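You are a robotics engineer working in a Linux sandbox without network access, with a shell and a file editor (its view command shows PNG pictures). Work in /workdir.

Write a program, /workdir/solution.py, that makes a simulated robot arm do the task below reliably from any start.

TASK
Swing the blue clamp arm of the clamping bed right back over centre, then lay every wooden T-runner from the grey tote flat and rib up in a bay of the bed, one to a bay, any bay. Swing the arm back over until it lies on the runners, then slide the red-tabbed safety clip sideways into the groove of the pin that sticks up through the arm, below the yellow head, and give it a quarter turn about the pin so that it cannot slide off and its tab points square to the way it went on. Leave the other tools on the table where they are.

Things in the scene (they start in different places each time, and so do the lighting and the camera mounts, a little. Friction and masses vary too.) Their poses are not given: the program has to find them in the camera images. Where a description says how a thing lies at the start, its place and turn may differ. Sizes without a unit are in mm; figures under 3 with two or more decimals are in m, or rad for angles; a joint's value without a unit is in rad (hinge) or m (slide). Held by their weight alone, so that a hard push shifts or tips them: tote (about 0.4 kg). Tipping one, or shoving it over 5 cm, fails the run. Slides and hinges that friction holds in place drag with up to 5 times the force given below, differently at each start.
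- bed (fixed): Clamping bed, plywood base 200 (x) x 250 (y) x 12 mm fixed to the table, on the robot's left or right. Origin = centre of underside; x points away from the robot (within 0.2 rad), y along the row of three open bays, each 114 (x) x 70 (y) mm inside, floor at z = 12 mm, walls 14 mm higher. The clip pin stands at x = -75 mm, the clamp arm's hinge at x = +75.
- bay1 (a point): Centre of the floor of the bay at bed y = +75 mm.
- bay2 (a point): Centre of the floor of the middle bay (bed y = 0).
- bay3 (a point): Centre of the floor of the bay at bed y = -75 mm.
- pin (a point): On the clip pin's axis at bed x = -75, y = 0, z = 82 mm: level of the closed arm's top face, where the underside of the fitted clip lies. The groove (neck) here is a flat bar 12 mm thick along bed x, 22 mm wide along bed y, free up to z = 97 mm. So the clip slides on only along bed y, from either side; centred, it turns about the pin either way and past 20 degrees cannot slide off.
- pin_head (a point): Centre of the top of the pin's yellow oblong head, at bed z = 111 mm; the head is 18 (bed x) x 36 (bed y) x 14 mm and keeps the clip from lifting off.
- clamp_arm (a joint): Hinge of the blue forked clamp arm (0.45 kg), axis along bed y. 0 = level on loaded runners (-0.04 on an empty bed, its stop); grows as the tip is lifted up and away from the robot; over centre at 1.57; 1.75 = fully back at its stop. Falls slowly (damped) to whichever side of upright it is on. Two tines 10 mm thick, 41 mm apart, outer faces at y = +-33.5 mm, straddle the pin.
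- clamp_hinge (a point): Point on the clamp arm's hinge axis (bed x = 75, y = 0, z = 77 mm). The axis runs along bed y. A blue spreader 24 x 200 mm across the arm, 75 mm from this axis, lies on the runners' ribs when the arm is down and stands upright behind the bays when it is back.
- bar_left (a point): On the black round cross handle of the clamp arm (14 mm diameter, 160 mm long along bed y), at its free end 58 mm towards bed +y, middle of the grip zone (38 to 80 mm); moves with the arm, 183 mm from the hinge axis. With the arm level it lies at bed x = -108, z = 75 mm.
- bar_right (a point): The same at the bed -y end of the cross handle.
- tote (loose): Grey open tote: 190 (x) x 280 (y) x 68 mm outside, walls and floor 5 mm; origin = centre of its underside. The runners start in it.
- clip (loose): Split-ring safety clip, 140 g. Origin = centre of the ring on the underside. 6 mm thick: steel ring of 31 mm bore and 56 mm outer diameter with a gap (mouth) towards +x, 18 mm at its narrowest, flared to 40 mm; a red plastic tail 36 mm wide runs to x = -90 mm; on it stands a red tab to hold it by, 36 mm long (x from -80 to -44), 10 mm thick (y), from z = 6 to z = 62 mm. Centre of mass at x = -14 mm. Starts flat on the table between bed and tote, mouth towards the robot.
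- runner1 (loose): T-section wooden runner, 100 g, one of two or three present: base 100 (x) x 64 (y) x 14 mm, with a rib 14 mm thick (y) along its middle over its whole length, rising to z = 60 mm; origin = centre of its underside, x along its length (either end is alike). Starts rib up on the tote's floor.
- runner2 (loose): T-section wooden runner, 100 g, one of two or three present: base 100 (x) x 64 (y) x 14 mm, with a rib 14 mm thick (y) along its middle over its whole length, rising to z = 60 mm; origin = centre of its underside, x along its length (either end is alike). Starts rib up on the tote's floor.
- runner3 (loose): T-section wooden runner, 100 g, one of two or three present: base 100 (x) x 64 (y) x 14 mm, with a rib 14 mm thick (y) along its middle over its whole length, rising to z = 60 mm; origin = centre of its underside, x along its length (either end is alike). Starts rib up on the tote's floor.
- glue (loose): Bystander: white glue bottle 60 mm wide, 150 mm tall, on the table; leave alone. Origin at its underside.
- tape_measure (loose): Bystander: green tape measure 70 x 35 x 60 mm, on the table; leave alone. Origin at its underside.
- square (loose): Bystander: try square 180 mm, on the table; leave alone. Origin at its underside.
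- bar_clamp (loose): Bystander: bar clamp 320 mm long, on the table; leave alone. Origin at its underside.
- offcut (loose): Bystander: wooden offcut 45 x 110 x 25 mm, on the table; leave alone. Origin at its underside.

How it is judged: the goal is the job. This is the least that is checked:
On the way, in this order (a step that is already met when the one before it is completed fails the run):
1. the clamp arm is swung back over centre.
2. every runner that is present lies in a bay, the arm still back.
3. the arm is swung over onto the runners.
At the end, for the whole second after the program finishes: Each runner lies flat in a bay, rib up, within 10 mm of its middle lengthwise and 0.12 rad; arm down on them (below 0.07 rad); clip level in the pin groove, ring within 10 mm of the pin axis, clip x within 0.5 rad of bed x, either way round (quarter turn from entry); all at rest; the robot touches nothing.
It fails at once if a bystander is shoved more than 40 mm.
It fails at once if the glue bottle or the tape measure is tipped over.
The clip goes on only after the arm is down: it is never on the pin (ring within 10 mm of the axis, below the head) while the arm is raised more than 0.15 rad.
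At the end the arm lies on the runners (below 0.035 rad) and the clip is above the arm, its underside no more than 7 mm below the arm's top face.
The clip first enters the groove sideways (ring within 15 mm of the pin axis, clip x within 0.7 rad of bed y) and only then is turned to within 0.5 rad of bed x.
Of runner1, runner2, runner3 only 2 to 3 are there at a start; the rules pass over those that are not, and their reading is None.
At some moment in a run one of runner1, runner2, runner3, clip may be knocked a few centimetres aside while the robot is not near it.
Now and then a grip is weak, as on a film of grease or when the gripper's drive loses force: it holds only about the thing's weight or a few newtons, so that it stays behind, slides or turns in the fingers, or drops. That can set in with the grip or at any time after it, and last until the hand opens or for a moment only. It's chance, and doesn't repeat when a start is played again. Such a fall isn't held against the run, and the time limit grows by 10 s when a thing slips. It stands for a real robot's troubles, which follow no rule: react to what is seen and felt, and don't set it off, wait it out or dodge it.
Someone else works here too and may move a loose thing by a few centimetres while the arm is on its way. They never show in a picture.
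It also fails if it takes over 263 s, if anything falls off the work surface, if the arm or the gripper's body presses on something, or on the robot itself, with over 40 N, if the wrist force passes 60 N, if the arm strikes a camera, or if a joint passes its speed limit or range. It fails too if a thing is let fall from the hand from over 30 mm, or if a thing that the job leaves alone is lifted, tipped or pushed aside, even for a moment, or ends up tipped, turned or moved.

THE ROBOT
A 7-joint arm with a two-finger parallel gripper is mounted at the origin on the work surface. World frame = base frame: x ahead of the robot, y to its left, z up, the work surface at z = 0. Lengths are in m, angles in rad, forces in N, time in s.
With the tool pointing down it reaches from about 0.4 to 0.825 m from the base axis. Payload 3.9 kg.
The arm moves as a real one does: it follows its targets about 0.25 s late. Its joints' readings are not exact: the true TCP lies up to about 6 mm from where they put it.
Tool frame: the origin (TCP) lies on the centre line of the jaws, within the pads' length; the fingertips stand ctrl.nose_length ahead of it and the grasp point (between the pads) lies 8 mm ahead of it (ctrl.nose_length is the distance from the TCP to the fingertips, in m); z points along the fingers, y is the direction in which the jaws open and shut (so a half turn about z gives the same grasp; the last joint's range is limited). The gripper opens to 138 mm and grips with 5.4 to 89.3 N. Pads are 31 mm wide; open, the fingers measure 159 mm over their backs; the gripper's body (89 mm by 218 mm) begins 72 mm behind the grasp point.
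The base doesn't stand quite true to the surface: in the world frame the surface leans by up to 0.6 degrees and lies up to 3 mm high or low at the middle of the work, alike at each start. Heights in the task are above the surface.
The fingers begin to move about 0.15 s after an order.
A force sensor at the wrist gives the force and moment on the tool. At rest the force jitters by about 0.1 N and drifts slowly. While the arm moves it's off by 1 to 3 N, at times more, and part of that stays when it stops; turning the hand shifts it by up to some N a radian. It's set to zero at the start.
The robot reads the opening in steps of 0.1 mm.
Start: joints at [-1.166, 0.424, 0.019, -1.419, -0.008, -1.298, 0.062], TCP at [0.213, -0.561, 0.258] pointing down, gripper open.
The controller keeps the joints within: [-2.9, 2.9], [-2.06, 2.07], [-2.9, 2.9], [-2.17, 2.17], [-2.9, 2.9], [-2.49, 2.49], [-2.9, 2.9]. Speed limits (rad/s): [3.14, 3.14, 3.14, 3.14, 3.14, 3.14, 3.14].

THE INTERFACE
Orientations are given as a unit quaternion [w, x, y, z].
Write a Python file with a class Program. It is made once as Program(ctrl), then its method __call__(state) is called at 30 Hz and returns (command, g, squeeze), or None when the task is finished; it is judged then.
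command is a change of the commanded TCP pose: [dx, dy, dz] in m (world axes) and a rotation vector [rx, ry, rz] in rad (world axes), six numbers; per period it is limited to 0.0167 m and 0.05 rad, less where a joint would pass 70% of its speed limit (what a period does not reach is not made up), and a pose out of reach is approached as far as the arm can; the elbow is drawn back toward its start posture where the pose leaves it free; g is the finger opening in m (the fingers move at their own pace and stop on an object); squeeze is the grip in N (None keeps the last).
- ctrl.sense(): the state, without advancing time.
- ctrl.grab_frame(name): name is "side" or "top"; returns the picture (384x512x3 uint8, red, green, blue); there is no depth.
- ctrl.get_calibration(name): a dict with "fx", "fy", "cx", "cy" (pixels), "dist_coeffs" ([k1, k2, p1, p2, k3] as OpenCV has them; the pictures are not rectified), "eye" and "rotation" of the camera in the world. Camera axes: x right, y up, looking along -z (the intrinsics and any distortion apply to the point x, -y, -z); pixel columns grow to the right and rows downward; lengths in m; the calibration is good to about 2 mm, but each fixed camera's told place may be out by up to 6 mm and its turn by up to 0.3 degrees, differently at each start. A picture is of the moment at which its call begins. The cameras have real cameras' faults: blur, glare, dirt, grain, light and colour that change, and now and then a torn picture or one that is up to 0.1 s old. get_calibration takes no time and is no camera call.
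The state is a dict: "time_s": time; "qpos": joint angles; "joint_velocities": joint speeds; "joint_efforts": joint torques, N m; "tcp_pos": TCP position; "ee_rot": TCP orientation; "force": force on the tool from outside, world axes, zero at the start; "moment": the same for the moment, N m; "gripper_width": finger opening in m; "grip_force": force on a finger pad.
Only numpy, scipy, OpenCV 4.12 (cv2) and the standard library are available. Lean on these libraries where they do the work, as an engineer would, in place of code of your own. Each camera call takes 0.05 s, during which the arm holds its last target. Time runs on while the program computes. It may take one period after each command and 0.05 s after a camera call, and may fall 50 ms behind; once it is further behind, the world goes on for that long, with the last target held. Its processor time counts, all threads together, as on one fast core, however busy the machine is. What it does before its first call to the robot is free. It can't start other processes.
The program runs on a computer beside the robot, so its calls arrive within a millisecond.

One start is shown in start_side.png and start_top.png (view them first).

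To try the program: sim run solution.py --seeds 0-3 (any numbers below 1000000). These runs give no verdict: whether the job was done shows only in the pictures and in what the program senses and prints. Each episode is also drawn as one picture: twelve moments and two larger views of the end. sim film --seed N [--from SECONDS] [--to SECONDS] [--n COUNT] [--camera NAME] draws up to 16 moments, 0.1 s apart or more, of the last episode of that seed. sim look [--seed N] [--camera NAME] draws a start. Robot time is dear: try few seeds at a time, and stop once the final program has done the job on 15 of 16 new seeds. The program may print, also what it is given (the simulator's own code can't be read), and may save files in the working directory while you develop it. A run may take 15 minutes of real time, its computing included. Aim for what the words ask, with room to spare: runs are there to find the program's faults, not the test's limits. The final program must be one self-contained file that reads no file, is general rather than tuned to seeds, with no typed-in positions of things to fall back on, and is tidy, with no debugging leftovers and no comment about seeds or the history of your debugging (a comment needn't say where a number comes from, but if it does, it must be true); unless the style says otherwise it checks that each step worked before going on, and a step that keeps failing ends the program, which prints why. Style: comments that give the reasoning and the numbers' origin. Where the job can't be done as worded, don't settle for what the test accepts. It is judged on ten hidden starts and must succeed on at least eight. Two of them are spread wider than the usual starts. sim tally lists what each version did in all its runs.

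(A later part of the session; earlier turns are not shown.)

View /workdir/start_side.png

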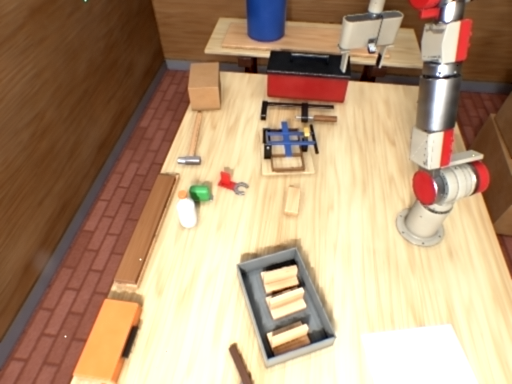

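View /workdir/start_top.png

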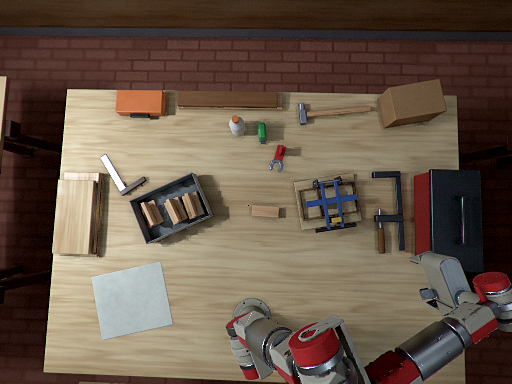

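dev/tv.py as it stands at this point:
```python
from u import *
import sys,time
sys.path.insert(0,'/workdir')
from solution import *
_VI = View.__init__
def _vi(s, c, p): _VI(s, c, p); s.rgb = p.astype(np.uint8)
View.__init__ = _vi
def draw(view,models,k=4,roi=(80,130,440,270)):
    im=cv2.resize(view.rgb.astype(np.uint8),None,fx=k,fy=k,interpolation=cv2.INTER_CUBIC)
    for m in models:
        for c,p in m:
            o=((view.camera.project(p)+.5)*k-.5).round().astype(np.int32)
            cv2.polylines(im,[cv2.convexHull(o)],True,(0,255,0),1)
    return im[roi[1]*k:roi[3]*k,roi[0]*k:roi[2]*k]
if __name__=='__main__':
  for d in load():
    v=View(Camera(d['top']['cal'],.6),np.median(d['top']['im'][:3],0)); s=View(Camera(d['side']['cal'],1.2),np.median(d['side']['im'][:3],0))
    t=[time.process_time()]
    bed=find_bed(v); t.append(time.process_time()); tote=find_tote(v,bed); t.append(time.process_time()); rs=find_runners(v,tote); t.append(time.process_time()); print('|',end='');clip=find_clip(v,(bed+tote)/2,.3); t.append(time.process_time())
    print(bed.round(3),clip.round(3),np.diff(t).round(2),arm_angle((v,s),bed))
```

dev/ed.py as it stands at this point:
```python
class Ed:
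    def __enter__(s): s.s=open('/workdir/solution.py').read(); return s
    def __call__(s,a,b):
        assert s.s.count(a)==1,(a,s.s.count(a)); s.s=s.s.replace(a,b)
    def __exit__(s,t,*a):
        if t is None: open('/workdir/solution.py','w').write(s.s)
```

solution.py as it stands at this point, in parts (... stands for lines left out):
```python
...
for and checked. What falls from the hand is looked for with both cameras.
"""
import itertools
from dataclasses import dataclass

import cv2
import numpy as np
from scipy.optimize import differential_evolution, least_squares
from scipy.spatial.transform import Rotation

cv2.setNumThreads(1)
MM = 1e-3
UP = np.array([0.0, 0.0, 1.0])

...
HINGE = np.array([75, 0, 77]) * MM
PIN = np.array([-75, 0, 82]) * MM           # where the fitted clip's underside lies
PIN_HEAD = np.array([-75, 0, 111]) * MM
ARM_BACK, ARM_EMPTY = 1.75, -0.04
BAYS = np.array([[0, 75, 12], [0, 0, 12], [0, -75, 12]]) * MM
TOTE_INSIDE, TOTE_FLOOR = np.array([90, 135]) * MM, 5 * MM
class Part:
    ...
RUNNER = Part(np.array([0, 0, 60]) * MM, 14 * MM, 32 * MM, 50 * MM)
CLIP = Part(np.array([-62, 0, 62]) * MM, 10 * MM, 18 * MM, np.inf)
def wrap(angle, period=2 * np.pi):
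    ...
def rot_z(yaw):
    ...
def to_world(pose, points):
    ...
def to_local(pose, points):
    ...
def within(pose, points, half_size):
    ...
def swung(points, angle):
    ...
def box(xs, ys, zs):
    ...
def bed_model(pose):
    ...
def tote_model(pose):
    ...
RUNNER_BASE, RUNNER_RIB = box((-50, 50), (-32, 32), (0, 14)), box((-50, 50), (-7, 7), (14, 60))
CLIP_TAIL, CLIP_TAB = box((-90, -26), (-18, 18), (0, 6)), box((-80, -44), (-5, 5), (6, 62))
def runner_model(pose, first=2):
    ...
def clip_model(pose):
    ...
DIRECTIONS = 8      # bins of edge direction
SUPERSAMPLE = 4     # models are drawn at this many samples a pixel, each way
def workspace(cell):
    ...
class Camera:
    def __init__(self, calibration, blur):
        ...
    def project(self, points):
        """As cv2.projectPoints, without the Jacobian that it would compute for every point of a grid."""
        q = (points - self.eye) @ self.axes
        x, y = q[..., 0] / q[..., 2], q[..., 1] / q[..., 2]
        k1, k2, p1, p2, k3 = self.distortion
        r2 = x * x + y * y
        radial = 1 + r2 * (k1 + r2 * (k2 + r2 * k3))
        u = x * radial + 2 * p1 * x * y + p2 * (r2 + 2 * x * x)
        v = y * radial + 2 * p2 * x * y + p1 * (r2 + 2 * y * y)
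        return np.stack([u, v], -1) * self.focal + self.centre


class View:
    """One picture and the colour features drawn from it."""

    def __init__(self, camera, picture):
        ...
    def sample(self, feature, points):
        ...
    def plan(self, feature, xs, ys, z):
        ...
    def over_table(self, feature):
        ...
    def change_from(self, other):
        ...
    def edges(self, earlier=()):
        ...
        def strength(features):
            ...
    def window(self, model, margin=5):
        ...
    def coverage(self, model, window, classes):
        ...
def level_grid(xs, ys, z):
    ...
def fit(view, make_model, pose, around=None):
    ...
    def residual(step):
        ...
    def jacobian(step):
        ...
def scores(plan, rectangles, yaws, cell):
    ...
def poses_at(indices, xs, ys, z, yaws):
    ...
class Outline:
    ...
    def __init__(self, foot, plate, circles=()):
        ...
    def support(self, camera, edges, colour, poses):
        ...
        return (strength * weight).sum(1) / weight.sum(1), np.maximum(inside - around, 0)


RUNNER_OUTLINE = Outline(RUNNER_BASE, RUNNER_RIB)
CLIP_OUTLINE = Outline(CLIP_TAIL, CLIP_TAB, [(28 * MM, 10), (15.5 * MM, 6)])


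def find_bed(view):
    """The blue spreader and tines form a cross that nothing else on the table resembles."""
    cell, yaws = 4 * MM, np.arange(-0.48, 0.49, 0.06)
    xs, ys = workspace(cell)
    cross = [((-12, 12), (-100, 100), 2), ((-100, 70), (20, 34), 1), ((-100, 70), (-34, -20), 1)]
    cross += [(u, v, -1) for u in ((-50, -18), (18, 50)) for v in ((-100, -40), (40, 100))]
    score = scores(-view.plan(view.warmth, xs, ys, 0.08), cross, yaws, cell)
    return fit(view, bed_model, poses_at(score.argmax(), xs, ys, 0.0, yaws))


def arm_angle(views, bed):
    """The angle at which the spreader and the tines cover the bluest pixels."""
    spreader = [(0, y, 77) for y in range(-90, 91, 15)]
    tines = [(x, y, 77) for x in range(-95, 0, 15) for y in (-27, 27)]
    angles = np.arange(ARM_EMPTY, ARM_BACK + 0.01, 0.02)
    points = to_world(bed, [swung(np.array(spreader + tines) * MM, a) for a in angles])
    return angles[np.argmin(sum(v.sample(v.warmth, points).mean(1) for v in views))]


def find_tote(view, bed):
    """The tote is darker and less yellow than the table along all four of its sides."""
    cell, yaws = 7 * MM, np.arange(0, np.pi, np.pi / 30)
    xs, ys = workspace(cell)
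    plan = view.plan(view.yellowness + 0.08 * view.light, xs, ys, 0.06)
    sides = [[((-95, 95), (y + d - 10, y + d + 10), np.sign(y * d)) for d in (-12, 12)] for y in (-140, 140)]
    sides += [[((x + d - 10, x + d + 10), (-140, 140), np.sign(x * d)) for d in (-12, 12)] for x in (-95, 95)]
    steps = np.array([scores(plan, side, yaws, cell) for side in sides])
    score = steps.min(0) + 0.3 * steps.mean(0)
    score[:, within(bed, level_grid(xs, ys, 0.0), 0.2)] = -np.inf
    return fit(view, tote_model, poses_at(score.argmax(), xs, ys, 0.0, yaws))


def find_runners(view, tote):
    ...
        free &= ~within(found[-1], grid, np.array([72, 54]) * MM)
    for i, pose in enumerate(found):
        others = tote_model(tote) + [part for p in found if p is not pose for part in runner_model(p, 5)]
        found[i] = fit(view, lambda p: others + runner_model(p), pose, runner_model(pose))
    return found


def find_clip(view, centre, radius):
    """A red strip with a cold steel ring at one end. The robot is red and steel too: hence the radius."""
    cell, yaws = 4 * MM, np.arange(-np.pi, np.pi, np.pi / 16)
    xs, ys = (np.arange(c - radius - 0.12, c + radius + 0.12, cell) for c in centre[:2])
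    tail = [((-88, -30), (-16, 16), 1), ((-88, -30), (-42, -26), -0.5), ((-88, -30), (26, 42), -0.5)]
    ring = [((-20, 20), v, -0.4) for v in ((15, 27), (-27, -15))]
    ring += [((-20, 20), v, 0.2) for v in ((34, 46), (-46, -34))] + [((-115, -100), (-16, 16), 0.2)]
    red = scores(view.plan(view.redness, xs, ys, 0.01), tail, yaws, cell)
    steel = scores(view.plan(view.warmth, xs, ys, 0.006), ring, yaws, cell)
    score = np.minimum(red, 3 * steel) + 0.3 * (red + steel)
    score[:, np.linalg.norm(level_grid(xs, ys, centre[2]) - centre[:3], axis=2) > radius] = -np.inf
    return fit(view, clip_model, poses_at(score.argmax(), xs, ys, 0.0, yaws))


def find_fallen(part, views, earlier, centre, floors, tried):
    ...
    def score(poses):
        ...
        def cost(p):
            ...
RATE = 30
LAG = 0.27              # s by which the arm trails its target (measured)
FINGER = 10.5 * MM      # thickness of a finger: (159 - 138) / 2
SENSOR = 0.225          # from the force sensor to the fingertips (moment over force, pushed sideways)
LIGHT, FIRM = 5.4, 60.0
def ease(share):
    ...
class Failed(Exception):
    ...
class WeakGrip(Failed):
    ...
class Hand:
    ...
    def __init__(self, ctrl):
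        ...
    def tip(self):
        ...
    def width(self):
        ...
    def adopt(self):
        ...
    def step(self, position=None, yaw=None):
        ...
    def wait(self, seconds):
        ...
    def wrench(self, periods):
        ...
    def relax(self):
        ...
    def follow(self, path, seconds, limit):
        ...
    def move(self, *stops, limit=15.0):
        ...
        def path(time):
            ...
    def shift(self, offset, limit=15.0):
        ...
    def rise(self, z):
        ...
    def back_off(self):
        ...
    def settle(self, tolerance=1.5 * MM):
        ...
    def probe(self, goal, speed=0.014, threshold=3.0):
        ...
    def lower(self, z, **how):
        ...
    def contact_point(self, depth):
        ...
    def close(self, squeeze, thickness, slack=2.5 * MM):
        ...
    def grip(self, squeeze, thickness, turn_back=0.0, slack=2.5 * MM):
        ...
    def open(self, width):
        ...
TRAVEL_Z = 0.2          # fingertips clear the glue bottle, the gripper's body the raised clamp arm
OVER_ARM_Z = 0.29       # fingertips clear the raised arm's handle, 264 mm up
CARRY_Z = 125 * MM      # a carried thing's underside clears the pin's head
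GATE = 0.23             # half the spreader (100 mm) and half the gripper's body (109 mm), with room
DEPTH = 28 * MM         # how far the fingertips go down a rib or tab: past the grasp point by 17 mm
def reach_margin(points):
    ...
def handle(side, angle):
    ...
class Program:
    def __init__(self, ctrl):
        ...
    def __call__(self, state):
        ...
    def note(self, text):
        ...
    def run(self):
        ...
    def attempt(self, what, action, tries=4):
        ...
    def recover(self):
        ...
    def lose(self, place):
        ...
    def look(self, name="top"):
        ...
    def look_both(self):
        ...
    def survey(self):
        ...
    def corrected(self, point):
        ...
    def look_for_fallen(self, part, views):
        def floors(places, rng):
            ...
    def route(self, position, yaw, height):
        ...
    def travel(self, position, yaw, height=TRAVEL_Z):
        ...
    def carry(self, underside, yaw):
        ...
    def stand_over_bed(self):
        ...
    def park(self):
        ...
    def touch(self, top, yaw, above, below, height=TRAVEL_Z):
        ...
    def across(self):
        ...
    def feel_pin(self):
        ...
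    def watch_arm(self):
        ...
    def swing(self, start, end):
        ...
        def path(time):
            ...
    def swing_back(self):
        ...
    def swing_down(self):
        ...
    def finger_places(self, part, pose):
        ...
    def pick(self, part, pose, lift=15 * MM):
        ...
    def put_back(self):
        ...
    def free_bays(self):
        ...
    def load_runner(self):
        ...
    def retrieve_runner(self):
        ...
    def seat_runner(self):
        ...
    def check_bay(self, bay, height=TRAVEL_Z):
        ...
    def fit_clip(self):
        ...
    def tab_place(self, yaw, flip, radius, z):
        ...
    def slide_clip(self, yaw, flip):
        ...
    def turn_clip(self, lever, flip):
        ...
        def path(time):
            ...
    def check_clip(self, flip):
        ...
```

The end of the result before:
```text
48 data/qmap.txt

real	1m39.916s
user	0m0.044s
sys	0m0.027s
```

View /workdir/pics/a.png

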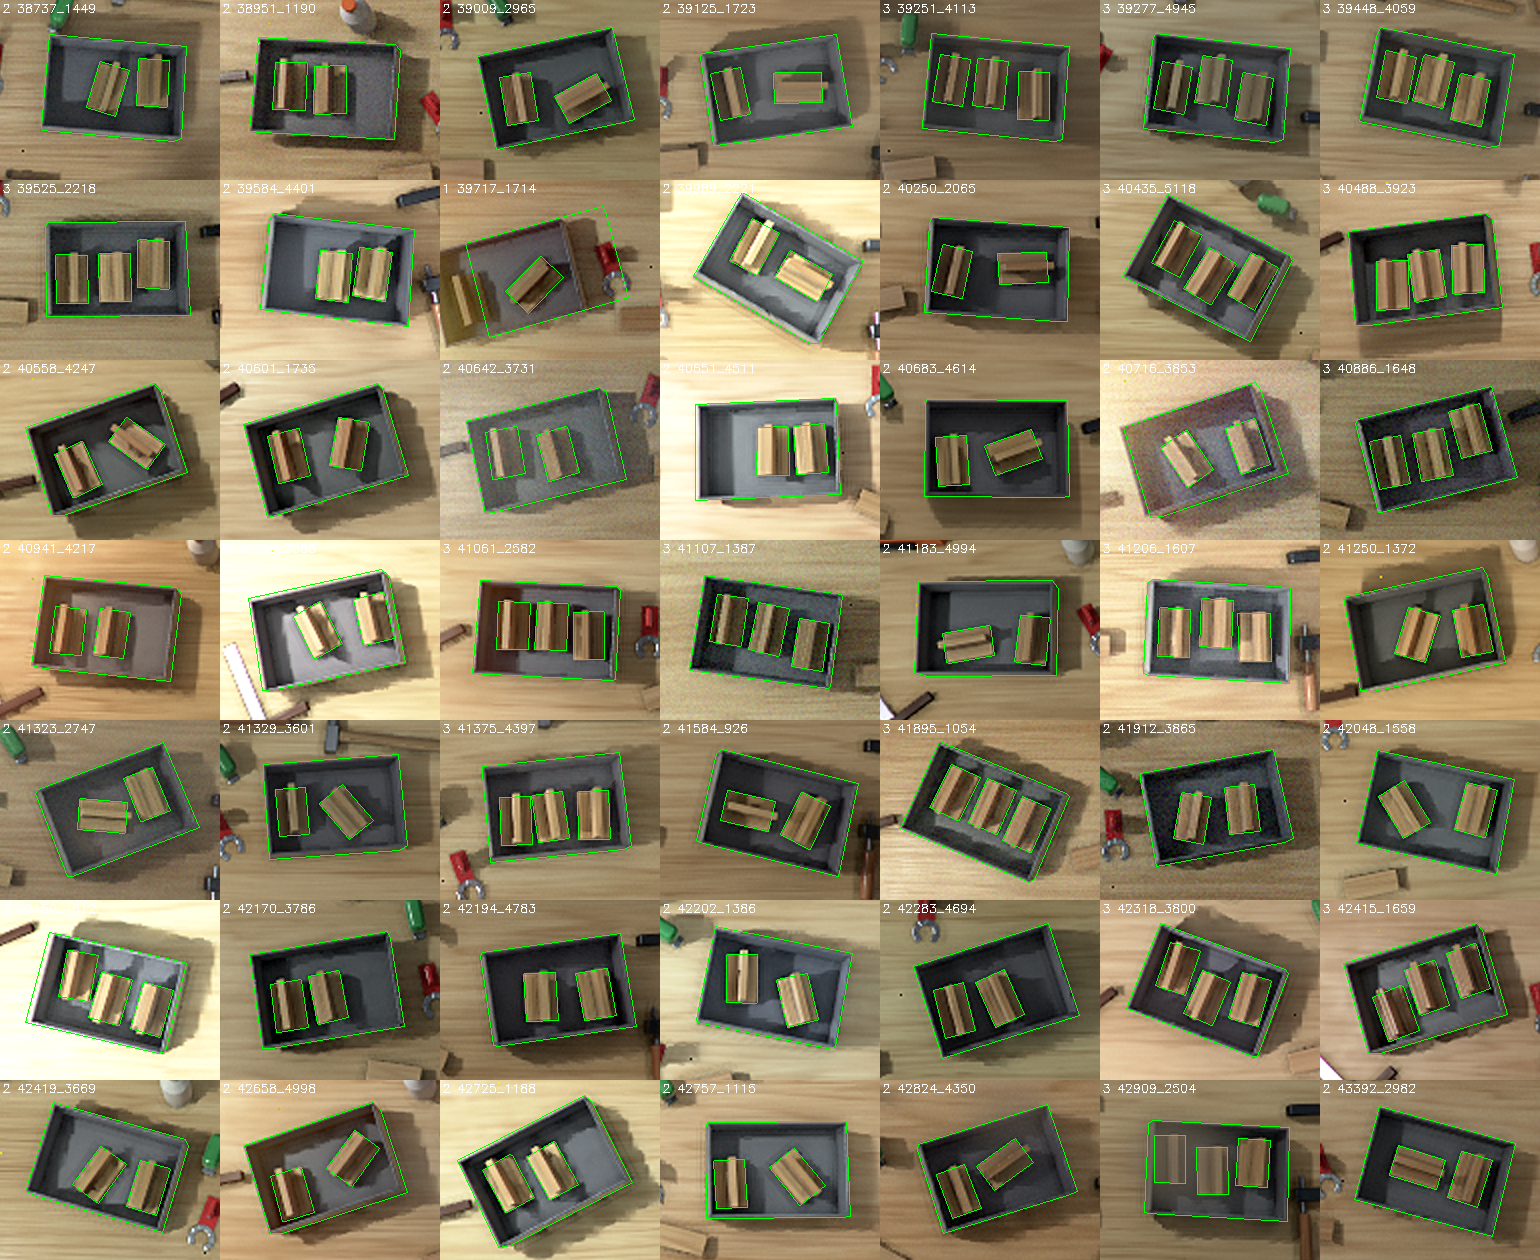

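```bash
cd /workdir/dev; cat > t7.py <<'E'
from tv import *
import pickle,glob
o=[];h=[]
for f in sorted(glob.glob('../data/q_*.pkl')):
    d=pickle.load(open(f,'rb'))
    v=View(Camera(d['top']['cal'],.6),np.median(d['top']['im'],0)); s=View(Camera(d['side']['cal'],1.2),np.median(d['side']['im'],0))
    bed=find_bed(v); tote=find_tote(v,bed); clip=find_clip(v,(bed+tote)/2,.3)
    u,w=v.camera.project(bed[:3]).astype(int); a=draw(v,[bed_model(bed)[7:]],2,(u-40,w-45,u+40,w+40))
    u,w=v.camera.project(clip[:3]).astype(int); b=draw(v,[[clip_model(clip)[i] for i in (0,1,10)]],3,(u-15,w-35,u+15,w+22))[:170]
    o.append(np.hstack([a,b]))
    if f[10:-4] in ('39717_1714','40642_3731','42909_2504','40716_3853','40941_4217'):
        u,w=s.camera.project(tote[:3]).astype(int); w=min(w,384-70)
        u2,w2=v.camera.project(tote[:3]).astype(int)
        h.append(np.vstack([draw(s,[],2,(u-75,w-70,u+75,w+70)),draw(v,[],2,(u2-75,w2-60,u2+75,w2+60))]))
o+=[0*o[0]]*(-len(o)%7)
cv2.imwrite('../pics/a.png',np.vstack([np.hstack(o[i:i+7]) for i in range(0,len(o),7)])[...,::-1])
cv2.imwrite('../pics/b.png',np.hstack(h)[...,::-1])
E
python t7.py
```

View /workdir/pics/a.png

View /workdir/pics/b.png

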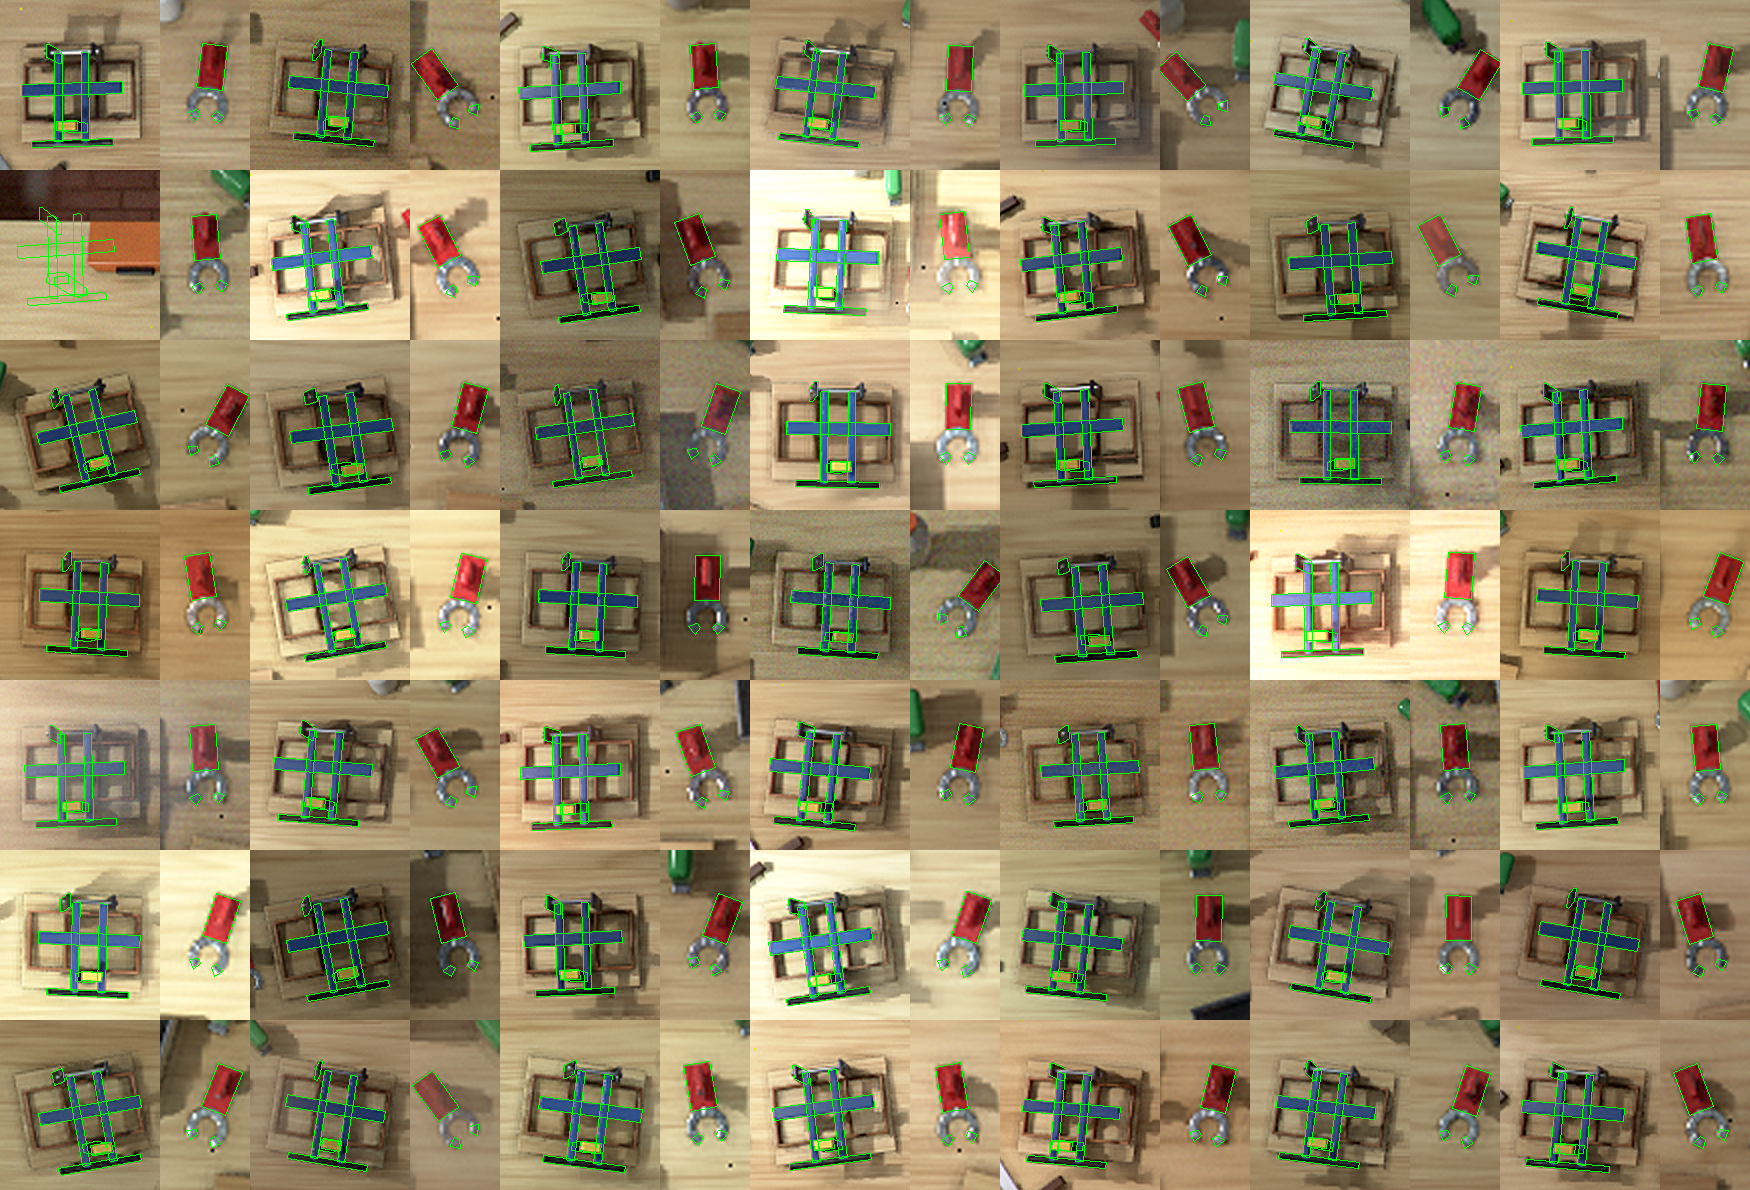

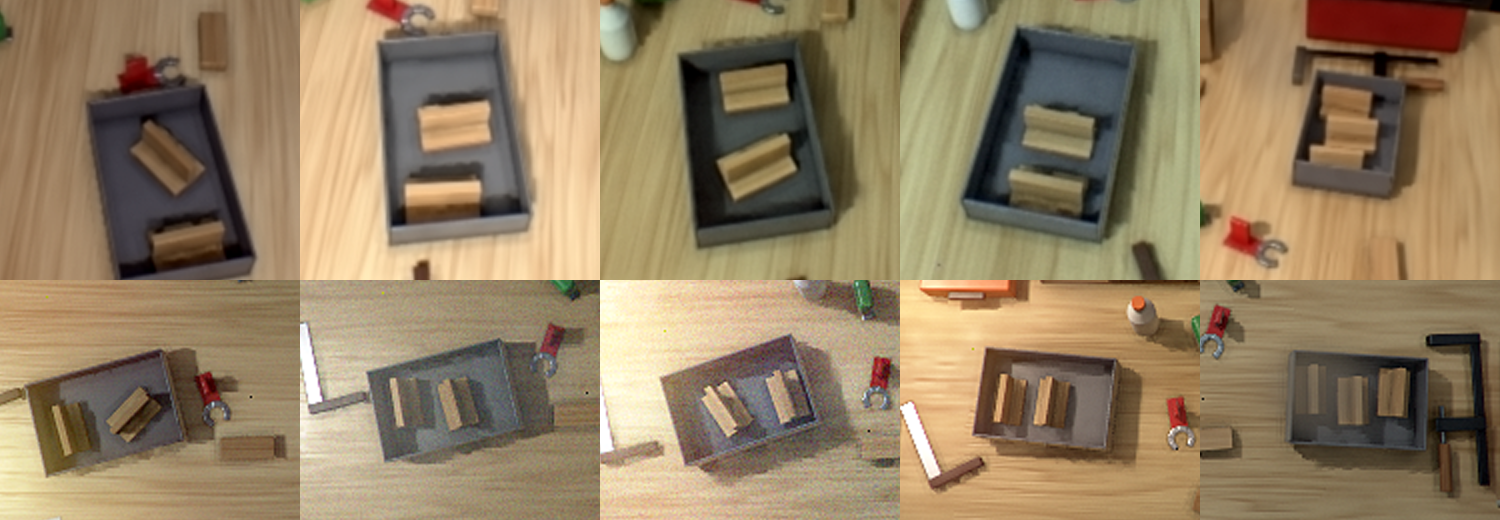

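```bash
cd /workdir/dev; cp ../solution.py v14.py; cat > t8.py <<'E'
from tv import *
import pickle,glob
def starts():
    for f in sorted(glob.glob('../data/q_*.pkl')+glob.glob('../data/p*.pkl')):
        d=pickle.load(open(f,'rb'))
        yield f[8:-4],View(Camera(d['top']['cal'],.6),np.median(d['top']['im'][:3],0)),View(Camera(d['side']['cal'],1.2),np.median(d['side']['im'][:3],0))
    for f in sorted(glob.glob('../data/r_*.pkl')):
        d=pickle.load(open(f,'rb'))
        if d['V'][1][1]=='side': yield f[8:-4],View(Camera(d['cal']['top'],.6),d['V'][0][2].astype(float)),View(Camera(d['cal']['side'],1.2),d['V'][1][2].astype(float))
if __name__=='__main__':
  from scipy.ndimage import maximum_filter
  cell, yaws = 4 * MM, np.arange(-0.48, 0.49, 0.06); xs, ys = workspace(cell)
  cross = [((-12, 12), (-100, 100), 2), ((-100, 70), (20, 34), 1), ((-100, 70), (-34, -20), 1)]
  cross += [(u, v, -1) for u in ((-50, -18), (18, 50)) for v in ((-100, -40), (40, 100))]
  R=[]
  for n,v,s in starts():
    raw=scores(-v.plan(v.warmth,xs,ys,.08),cross,yaws,cell)
    a,b=(scores(-x.plan(np.minimum(x.over_table(x.warmth),0),xs,ys,.08),cross,yaws,cell) for x in (v,s))
    c=a+maximum_filter(b,(3,7,7)); p=poses_at(c.argmax(),xs,ys,0,yaws); near=np.linalg.norm(level_grid(xs,ys,0)-p[:3],axis=2)<.03
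    R.append([x[:,~near].max()/x[:,near].max() for x in (raw,a,b,c)])
    if max(R[-1])>.75: print(n,p.round(3),np.round(R[-1],2))
  print(len(R),np.max(R,0),np.median(R,0))
E
python t8.py
```

```text
p9_5358 [ 0.44  -0.324  0.     0.12 ] [0.53 0.54 0.84 0.66]
q_39525_2218 [ 0.54   0.188  0.    -0.12 ] [1.02 0.7  0.58 0.66]
q_40558_4247 [ 0.576 -0.24   0.     0.18 ] [0.53 0.55 0.83 0.69]
q_40601_1735 [ 0.428 -0.344  0.     0.12 ] [0.55 0.56 0.76 0.66]
q_41061_2582 [ 0.516 -0.224  0.    -0.06 ] [0.56 0.56 0.88 0.68]
q_41895_1054 [ 0.544 -0.304  0.     0.06 ] [0.53 0.54 0.76 0.66]
78 [1.0160956  0.70304674 0.8770396  0.69335854] [0.5567681 0.5601369 0.5798062 0.5822176]
```

```bash
cd /workdir/dev && python - <<'E'
from ed import Ed
import re
src=open('../solution.py').read()
a=src.index('def find_bed(view):'); b=src.index('def arm_angle')
c=src.index('def find_tote(view, bed):'); d=src.index('def find_clip')
with Ed() as rep:
    rep(src[a:b],'''def find_bed(views):
    """The spreader and the tines form a cross that is bluer than the table."""
    cell, yaws = 4 * MM, np.arange(-0.48, 0.49, 0.06)
    xs, ys = workspace(cell)
    cross = [((-12, 12), (-100, 100), 2), ((-100, 70), (20, 34), 1), ((-100, 70), (-34, -20), 1)]
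    cross += [(u, v, -1) for u in ((-50, -18), (18, 50)) for v in ((-100, -40), (40, 100))]
    top, side = (scores(v.plan(np.maximum(-v.over_table(v.warmth), 0), xs, ys, 0.08), cross, yaws, cell) for v in views)
    # The cameras' told places may disagree by 12 mm, which is three cells.
    score = top + maximum_filter(side, (3, 7, 7))
    return fit(views[0], bed_model, poses_at(score.argmax(), xs, ys, 0.0, yaws))


''')
    rep(src[c:d],'''def find_tote(views, bed):
    """The tote is darker and less yellow than the table along all four of its sides."""
    cell, yaws = 7 * MM, np.arange(0, np.pi, np.pi / 30)
    xs, ys = workspace(cell)
    plan = sum(v.plan(v.yellowness + 0.08 * v.light, xs, ys, 0.06) for v in views)
    sides = [[((-95, 95), (y + d - 10, y + d + 10), np.sign(y * d)) for d in (-12, 12)] for y in (-140, 140)]
    sides += [[((x + d - 10, x + d + 10), (-140, 140), np.sign(x * d)) for d in (-12, 12)] for x in (-95, 95)]
    steps = np.array([scores(plan, side, yaws, cell) for side in sides])
    score = steps.min(0) + 0.3 * steps.mean(0)
    score[:, within(bed, level_grid(xs, ys, 0.0), 0.2)] = -np.inf
    return fit(views[0], tote_model, poses_at(score.argmax(), xs, ys, 0.0, yaws))


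def find_runners(views, tote):
    """The runners that stand in the tote, the clearest first. Flare can blind one camera, so either may see them."""
    cell, yaws = 3 * MM, np.arange(0, np.pi, np.pi / 30)
    xs, ys = (np.arange(c - 0.18, c + 0.18, cell) for c in tote[:2])
    # From above the whole foot shows; from the side the tote's wall may hide all but the top of the rib.
    foot = [((-50, 50), (-32, 32), 1)] + [((-50, 50), v, -0.15) for v in ((-40, -33), (33, 40))]
    foot += [(u, (-32, 32), -0.15) for u in ((-60, -53), (53, 60))]
    rib = [((-50, 50), (-7, 7), 1)] + [(u, (-7, 7), -0.15) for u in ((-62, -55), (55, 62))]
    shapes, grids = (foot, rib), [level_grid(xs, ys, TOTE_FLOOR + z * MM) for z in (20, 55)]
    plans, edges = [], [view.edges() for view in views]
    for view, grid in zip(views, grids):
        opening = within(tote, view.camera.in_line(grid, 68 * MM), TOTE_INSIDE)
        # On a scale from the tote's grey (0) to the table's wood (1), a runner in shadow still makes about 0.7.
        plan = view.sample(view.yellowness + 0.02 * view.light, grid)
        grey, wood = np.percentile(plan[opening], 25), np.median(plan[~opening])
        plans.append(np.float32(opening * np.clip((plan - grey) / max(0.7 * (wood - grey), 0.01), 0, 1)))
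    free = within(tote, grids[0], TOTE_INSIDE - 22 * MM)
    found = []
    while len(found) < 3:
        colours = np.array([(scores(plan, shape, yaws, cell) * free).ravel() for plan, shape in zip(plans, shapes)])
        # Flare can tint the tote's floor like wood, so edges decide among the well-coloured places.
        best = np.argpartition(colours.sum(0), -3000)[-3000:]
        poses = poses_at(best, xs, ys, TOTE_FLOOR, yaws)
        sharpness = [RUNNER_OUTLINE.support(view.camera, e, view.hue, np.pad(poses, ((0, 0), (0, 2))))[0]
                     for view, e in zip(views, edges)]
        merit = (colours[:, best] * sharpness).sum(0)
        DEV.append((colours[:, best] * sharpness)[:, merit.argmax()])
        if merit.max() < THR:
            break
        found.append(poses[merit.argmax()])
        for view, grid, plan in zip(views, grids, plans):
            plan[within(found[-1], view.camera.in_line(grid, TOTE_FLOOR + 14 * MM), np.array([52, 33]) * MM)] = 0
        free &= ~within(found[-1], grids[0], np.array([72, 54]) * MM)
    for i, pose in enumerate(found):
        others = tote_model(tote) + [part for p in found if p is not pose for part in runner_model(p, 5)]
        found[i] = fit(views[0], lambda p: others + runner_model(p), pose, runner_model(pose))
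    return found


DEV, THR = [], 0.4
''')
    rep('''        return np.stack([u, v], -1) * self.focal + self.centre
''','''        return np.stack([u, v], -1) * self.focal + self.centre

    def in_line(self, points, z):
        """Where the lines of sight to some points cross the level plane at height z."""
        return self.eye + (points - self.eye) * (self.eye[2] - z) / (self.eye[2] - points[..., 2:])
''')
    rep("from scipy.optimize","from scipy.ndimage import maximum_filter\nfrom scipy.optimize")
E
cat > t9.py <<'E'
from t8 import *
import solution
T=[];F=[];o=[];tm=[]
for n,v,s in starts():
    bed=find_bed((v,s)); off=(bed - fit(s, bed_model, fit(s, bed_model, bed)))[:3]; s.camera.eye+=off
    tote=find_tote((v,s),bed); solution.DEV.clear(); t0=time.process_time(); r=find_runners((v,s),tote); tm.append(time.process_time()-t0); m=np.array(solution.DEV)
    T+=list(m[:len(r)]);F+=list(m[len(r):])
    e=(fit(s,tote_model,tote)-tote)*1e3
    if m[:len(r)].sum(1).min()<.75 or (len(r)<3 and m[-1].sum()>.2) or abs(e[:2]).max()>6: print(n,len(r),m.round(2).tolist(),(off*1e3).round(),e.round())
    u,w=v.camera.project(tote[:3]).astype(int)
    im=draw(v,[runner_model(p)[:1] for p in r]+[tote_model(tote)],2,(u-48,w-40,u+48,w+40)).copy(); cv2.putText(im,'%d %s'%(len(r),n),(2,12),0,.4,(255,0,255)); o.append(im)
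print(np.min(T,0),np.median(T,0),np.sum(T,1).min(),np.max(F,0),np.sum(F,1).max(),np.mean(tm))
o+=[0*o[0]]*(-len(o)%10)
cv2.imwrite('../pics/a.png',np.vstack([np.hstack(o[i:i+10]) for i in range(0,len(o),10)])[...,::-1])
E
python t9.py
```

View /workdir/pics/a.png

```text
p0_882 2 [[0.7200000286102295, 0.4399999976158142], [0.6000000238418579, 0.3400000035762787], [0.0, 0.11999999731779099]] [ 3. -0.  0.] [1. 6. 0. 5.]
p11_6712 2 [[0.5600000023841858, 0.5299999713897705], [0.5899999737739563, 0.3700000047683716], [0.019999999552965164, 0.23000000417232513]] [-12.   4.   0.] [ 5. -3.  0. 22.]
p1_1573 2 [[0.6399999856948853, 0.5400000214576721], [0.6499999761581421, 0.5199999809265137], [0.0, 0.15000000596046448]] [-2.  6.  0.] [ 6. -8.  0.  9.]
p5_3396 2 [[0.5799999833106995, 0.6200000047683716], [0.5400000214576721, 0.6100000143051147], [0.019999999552965164, 0.23999999463558197]] [-3. -0.  0.] [-4. -4.  0. 14.]
p6_4054 3 [[0.46000000834465027, 0.5899999737739563], [0.550000011920929, 0.4000000059604645], [0.019999999552965164, 0.4000000059604645]] [-2. -3.  0.] [-0. -1.  0. -1.]
p8_4057 2 [[0.6100000143051147, 0.6100000143051147], [0.5799999833106995, 0.5199999809265137], [0.11999999731779099, 0.20999999344348907]] [-3. -3.  0.] [ 0. -5.  0.  2.]
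p9_5358 3 [[0.4099999964237213, 0.6499999761581421], [0.4699999988079071, 0.6000000238418579], [0.36000001430511475, 0.6000000238418579]] [  3. -12.   0.] [ -7. -14.   0.  20.]
q_38737_1449 2 [[0.5899999737739563, 0.49000000953674316], [0.5600000023841858, 0.5], [0.019999999552965164, 0.2800000011920929]] [-10.  -1.   0.] [ 2.  2.  0. -7.]
q_38951_1190 2 [[0.46000000834465027, 0.6700000166893005], [0.4300000071525574, 0.5899999737739563], [0.03999999910593033, 0.09000000357627869]] [0. 1. 0.] [-2. -9.  0. 11.]
q_39584_4401 2 [[0.6000000238418579, 0.5199999809265137], [0.6000000238418579, 0.47999998927116394], [0.0, 0.3199999928474426]] [-2.  8.  0.] [ 3. -3.  0. 13.]
q_39989_2221 2 [[0.6899999976158142, 0.4699999988079071], [0.5699999928474426, 0.44999998807907104], [0.009999999776482582, 0.33000001311302185]] [ 0. -5.  0.] [ 3.  5.  0. 25.]
q_40558_4247 2 [[0.6499999761581421, 0.6000000238418579], [0.6100000143051147, 0.5600000023841858], [0.0, 0.07999999821186066]] [  5. -13.   0.] [  0. -10.   0.  -1.]
q_40601_1735 2 [[0.6700000166893005, 0.6200000047683716], [0.6499999761581421, 0.6000000238418579], [0.019999999552965164, 0.14000000059604645]] [  2. -12.   0.] [-4. -8.  0.  6.]
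q_40651_4511 2 [[0.6499999761581421, 0.6399999856948853], [0.6700000166893005, 0.6100000143051147], [0.03999999910593033, 0.30000001192092896]] [-4. 12.  0.] [ 3. -6.  0. -7.]
q_40716_3853 2 [[0.3799999952316284, 0.6499999761581421], [0.28999999165534973, 0.5899999737739563], [0.019999999552965164, 0.25999999046325684]] [2. 3. 0.] [ 2.  7.  0. -3.]
q_40999_5085 2 [[0.5699999928474426, 0.699999988079071], [0.5699999928474426, 0.6600000262260437], [0.03999999910593033, 0.20999999344348907]] [-10.  11.   0.] [-5. -7.  0. 10.]
q_41061_2582 3 [[0.6700000166893005, 0.6399999856948853], [0.6200000047683716, 0.6000000238418579], [0.4699999988079071, 0.6200000047683716]] [ -2. -14.   0.] [  1. -12.   0.  -5.]
q_41183_4994 2 [[0.6000000238418579, 0.6200000047683716], [0.6000000238418579, 0.49000000953674316], [0.019999999552965164, 0.25999999046325684]] [-1. -4.  0.] [ 0.  0.  0. -0.]
q_41250_1372 2 [[0.6600000262260437, 0.6600000262260437], [0.6800000071525574, 0.6100000143051147], [0.029999999329447746, 0.23000000417232513]] [-4.  3.  0.] [-1. -0.  0.  1.]
q_41323_2747 2 [[0.47999998927116394, 0.5199999809265137], [0.3799999952316284, 0.46000000834465027], [0.019999999552965164, 0.2800000011920929]] [ 2. -5.  0.] [ 0. -1.  0. -3.]
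q_41584_926 2 [[0.6000000238418579, 0.49000000953674316], [0.6200000047683716, 0.4000000059604645], [0.009999999776482582, 0.30000001192092896]] [-2. 10.  0.] [-1.  0.  0.  9.]
q_41912_3865 2 [[0.44999998807907104, 0.6000000238418579], [0.4399999976158142, 0.5899999737739563], [0.07000000029802322, 0.20000000298023224]] [ 5. 10.  0.] [ 1.  0.  0. -0.]
q_42048_1558 2 [[0.6100000143051147, 0.6200000047683716], [0.6499999761581421, 0.5199999809265137], [0.009999999776482582, 0.38999998569488525]] [-5.  0.  0.] [-1.  2.  0. -3.]
q_42150_4612 3 [[0.6100000143051147, 0.5899999737739563], [0.5899999737739563, 0.5899999737739563], [0.6200000047683716, 0.5400000214576721]] [ 2. -3.  0.] [ -3. -14.   0.  -8.]
q_42194_4783 2 [[0.6600000262260437, 0.6299999952316284], [0.6100000143051147, 0.6100000143051147], [0.009999999776482582, 0.3700000047683716]] [3. 8. 0.] [ -2.   0.   0. -13.]
q_42202_1386 2 [[0.6899999976158142, 0.6200000047683716], [0.6499999761581421, 0.6299999952316284], [0.009999999776482582, 0.23000000417232513]] [-6. -6.  0.] [ 2.  2.  0. 12.]
q_42318_3800 3 [[0.6600000262260437, 0.6100000143051147], [0.6499999761581421, 0.6100000143051147], [0.6800000071525574, 0.5]] [ 5. -1.  0.] [ 1. -9.  0. -7.]
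q_42419_3669 2 [[0.6399999856948853, 0.5600000023841858], [0.6399999856948853, 0.5199999809265137], [0.019999999552965164, 0.15000000596046448]] [-2. -1.  0.] [  4.  -9.   0. -10.]
q_42658_4998 2 [[0.5, 0.6800000071525574], [0.5699999928474426, 0.5099999904632568], [0.1899999976158142, 0.019999999552965164]] [5. 5. 0.] [ 3. -3.  0.  2.]
q_42757_1115 2 [[0.6800000071525574, 0.47999998927116394], [0.5899999737739563, 0.5699999928474426], [0.0, 0.30000001192092896]] [-6.  3.  0.] [3. 1. 0. 2.]
q_42824_4350 2 [[0.6600000262260437, 0.41999998688697815], [0.5400000214576721, 0.41999998688697815], [0.009999999776482582, 0.25999999046325684]] [4. 6. 0.] [ 0.  0.  0. -7.]
q_42909_2504 2 [[0.3700000047683716, 0.4399999976158142], [0.14000000059604645, 0.3799999952316284], [0.3100000023841858, 0.07999999821186066]] [1. 5. 0.] [-17. -20.   0. -17.]
r_39678_4834 2 [[0.6000000238418579, 0.6499999761581421], [0.6499999761581421, 0.5400000214576721], [0.009999999776482582, 0.28999999165534973]] [-1. -3.  0.] [-1.  2.  0.  3.]
r_40066_1666 2 [[0.6399999856948853, 0.5400000214576721], [0.6499999761581421, 0.5099999904632568], [0.0, 0.14000000059604645]] [-2.  6.  0.] [ 6. -8.  0.  7.]
r_40125_3749 2 [[0.7200000286102295, 0.4300000071525574], [0.6100000143051147, 0.33000001311302185], [0.0, 0.15000000596046448]] [ 3. -0.  0.] [1. 6. 0. 5.]
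r_41514_3445 3 [[0.5299999713897705, 0.6600000262260437], [0.5099999904632568, 0.6700000166893005], [0.4300000071525574, 0.6499999761581421]] [-2.  0.  0.] [-1. -8.  0.  5.]
r_41564_3769 2 [[0.5799999833106995, 0.5799999833106995], [0.5899999737739563, 0.49000000953674316], [0.0, 0.11999999731779099]] [ 5. -5.  0.] [ 0. -9.  0. -3.]
r_41737_3754 3 [[0.6499999761581421, 0.47999998927116394], [0.6000000238418579, 0.49000000953674316], [0.7200000286102295, 0.36000001430511475]] [-11.  -1.   0.] [ 5. -6.  0. 21.]
r_41955_3364 2 [[0.6399999856948853, 0.5799999833106995], [0.6499999761581421, 0.550000011920929], [0.009999999776482582, 0.09000000357627869]] [ 3. -7.  0.] [  1. -11.   0.  -6.]
[0.01847202 0.20731206] [0.6041617 0.5506339] 0.41790962 [0.31488317 0.38652807] 0.39505532 2.0685128183205146
```

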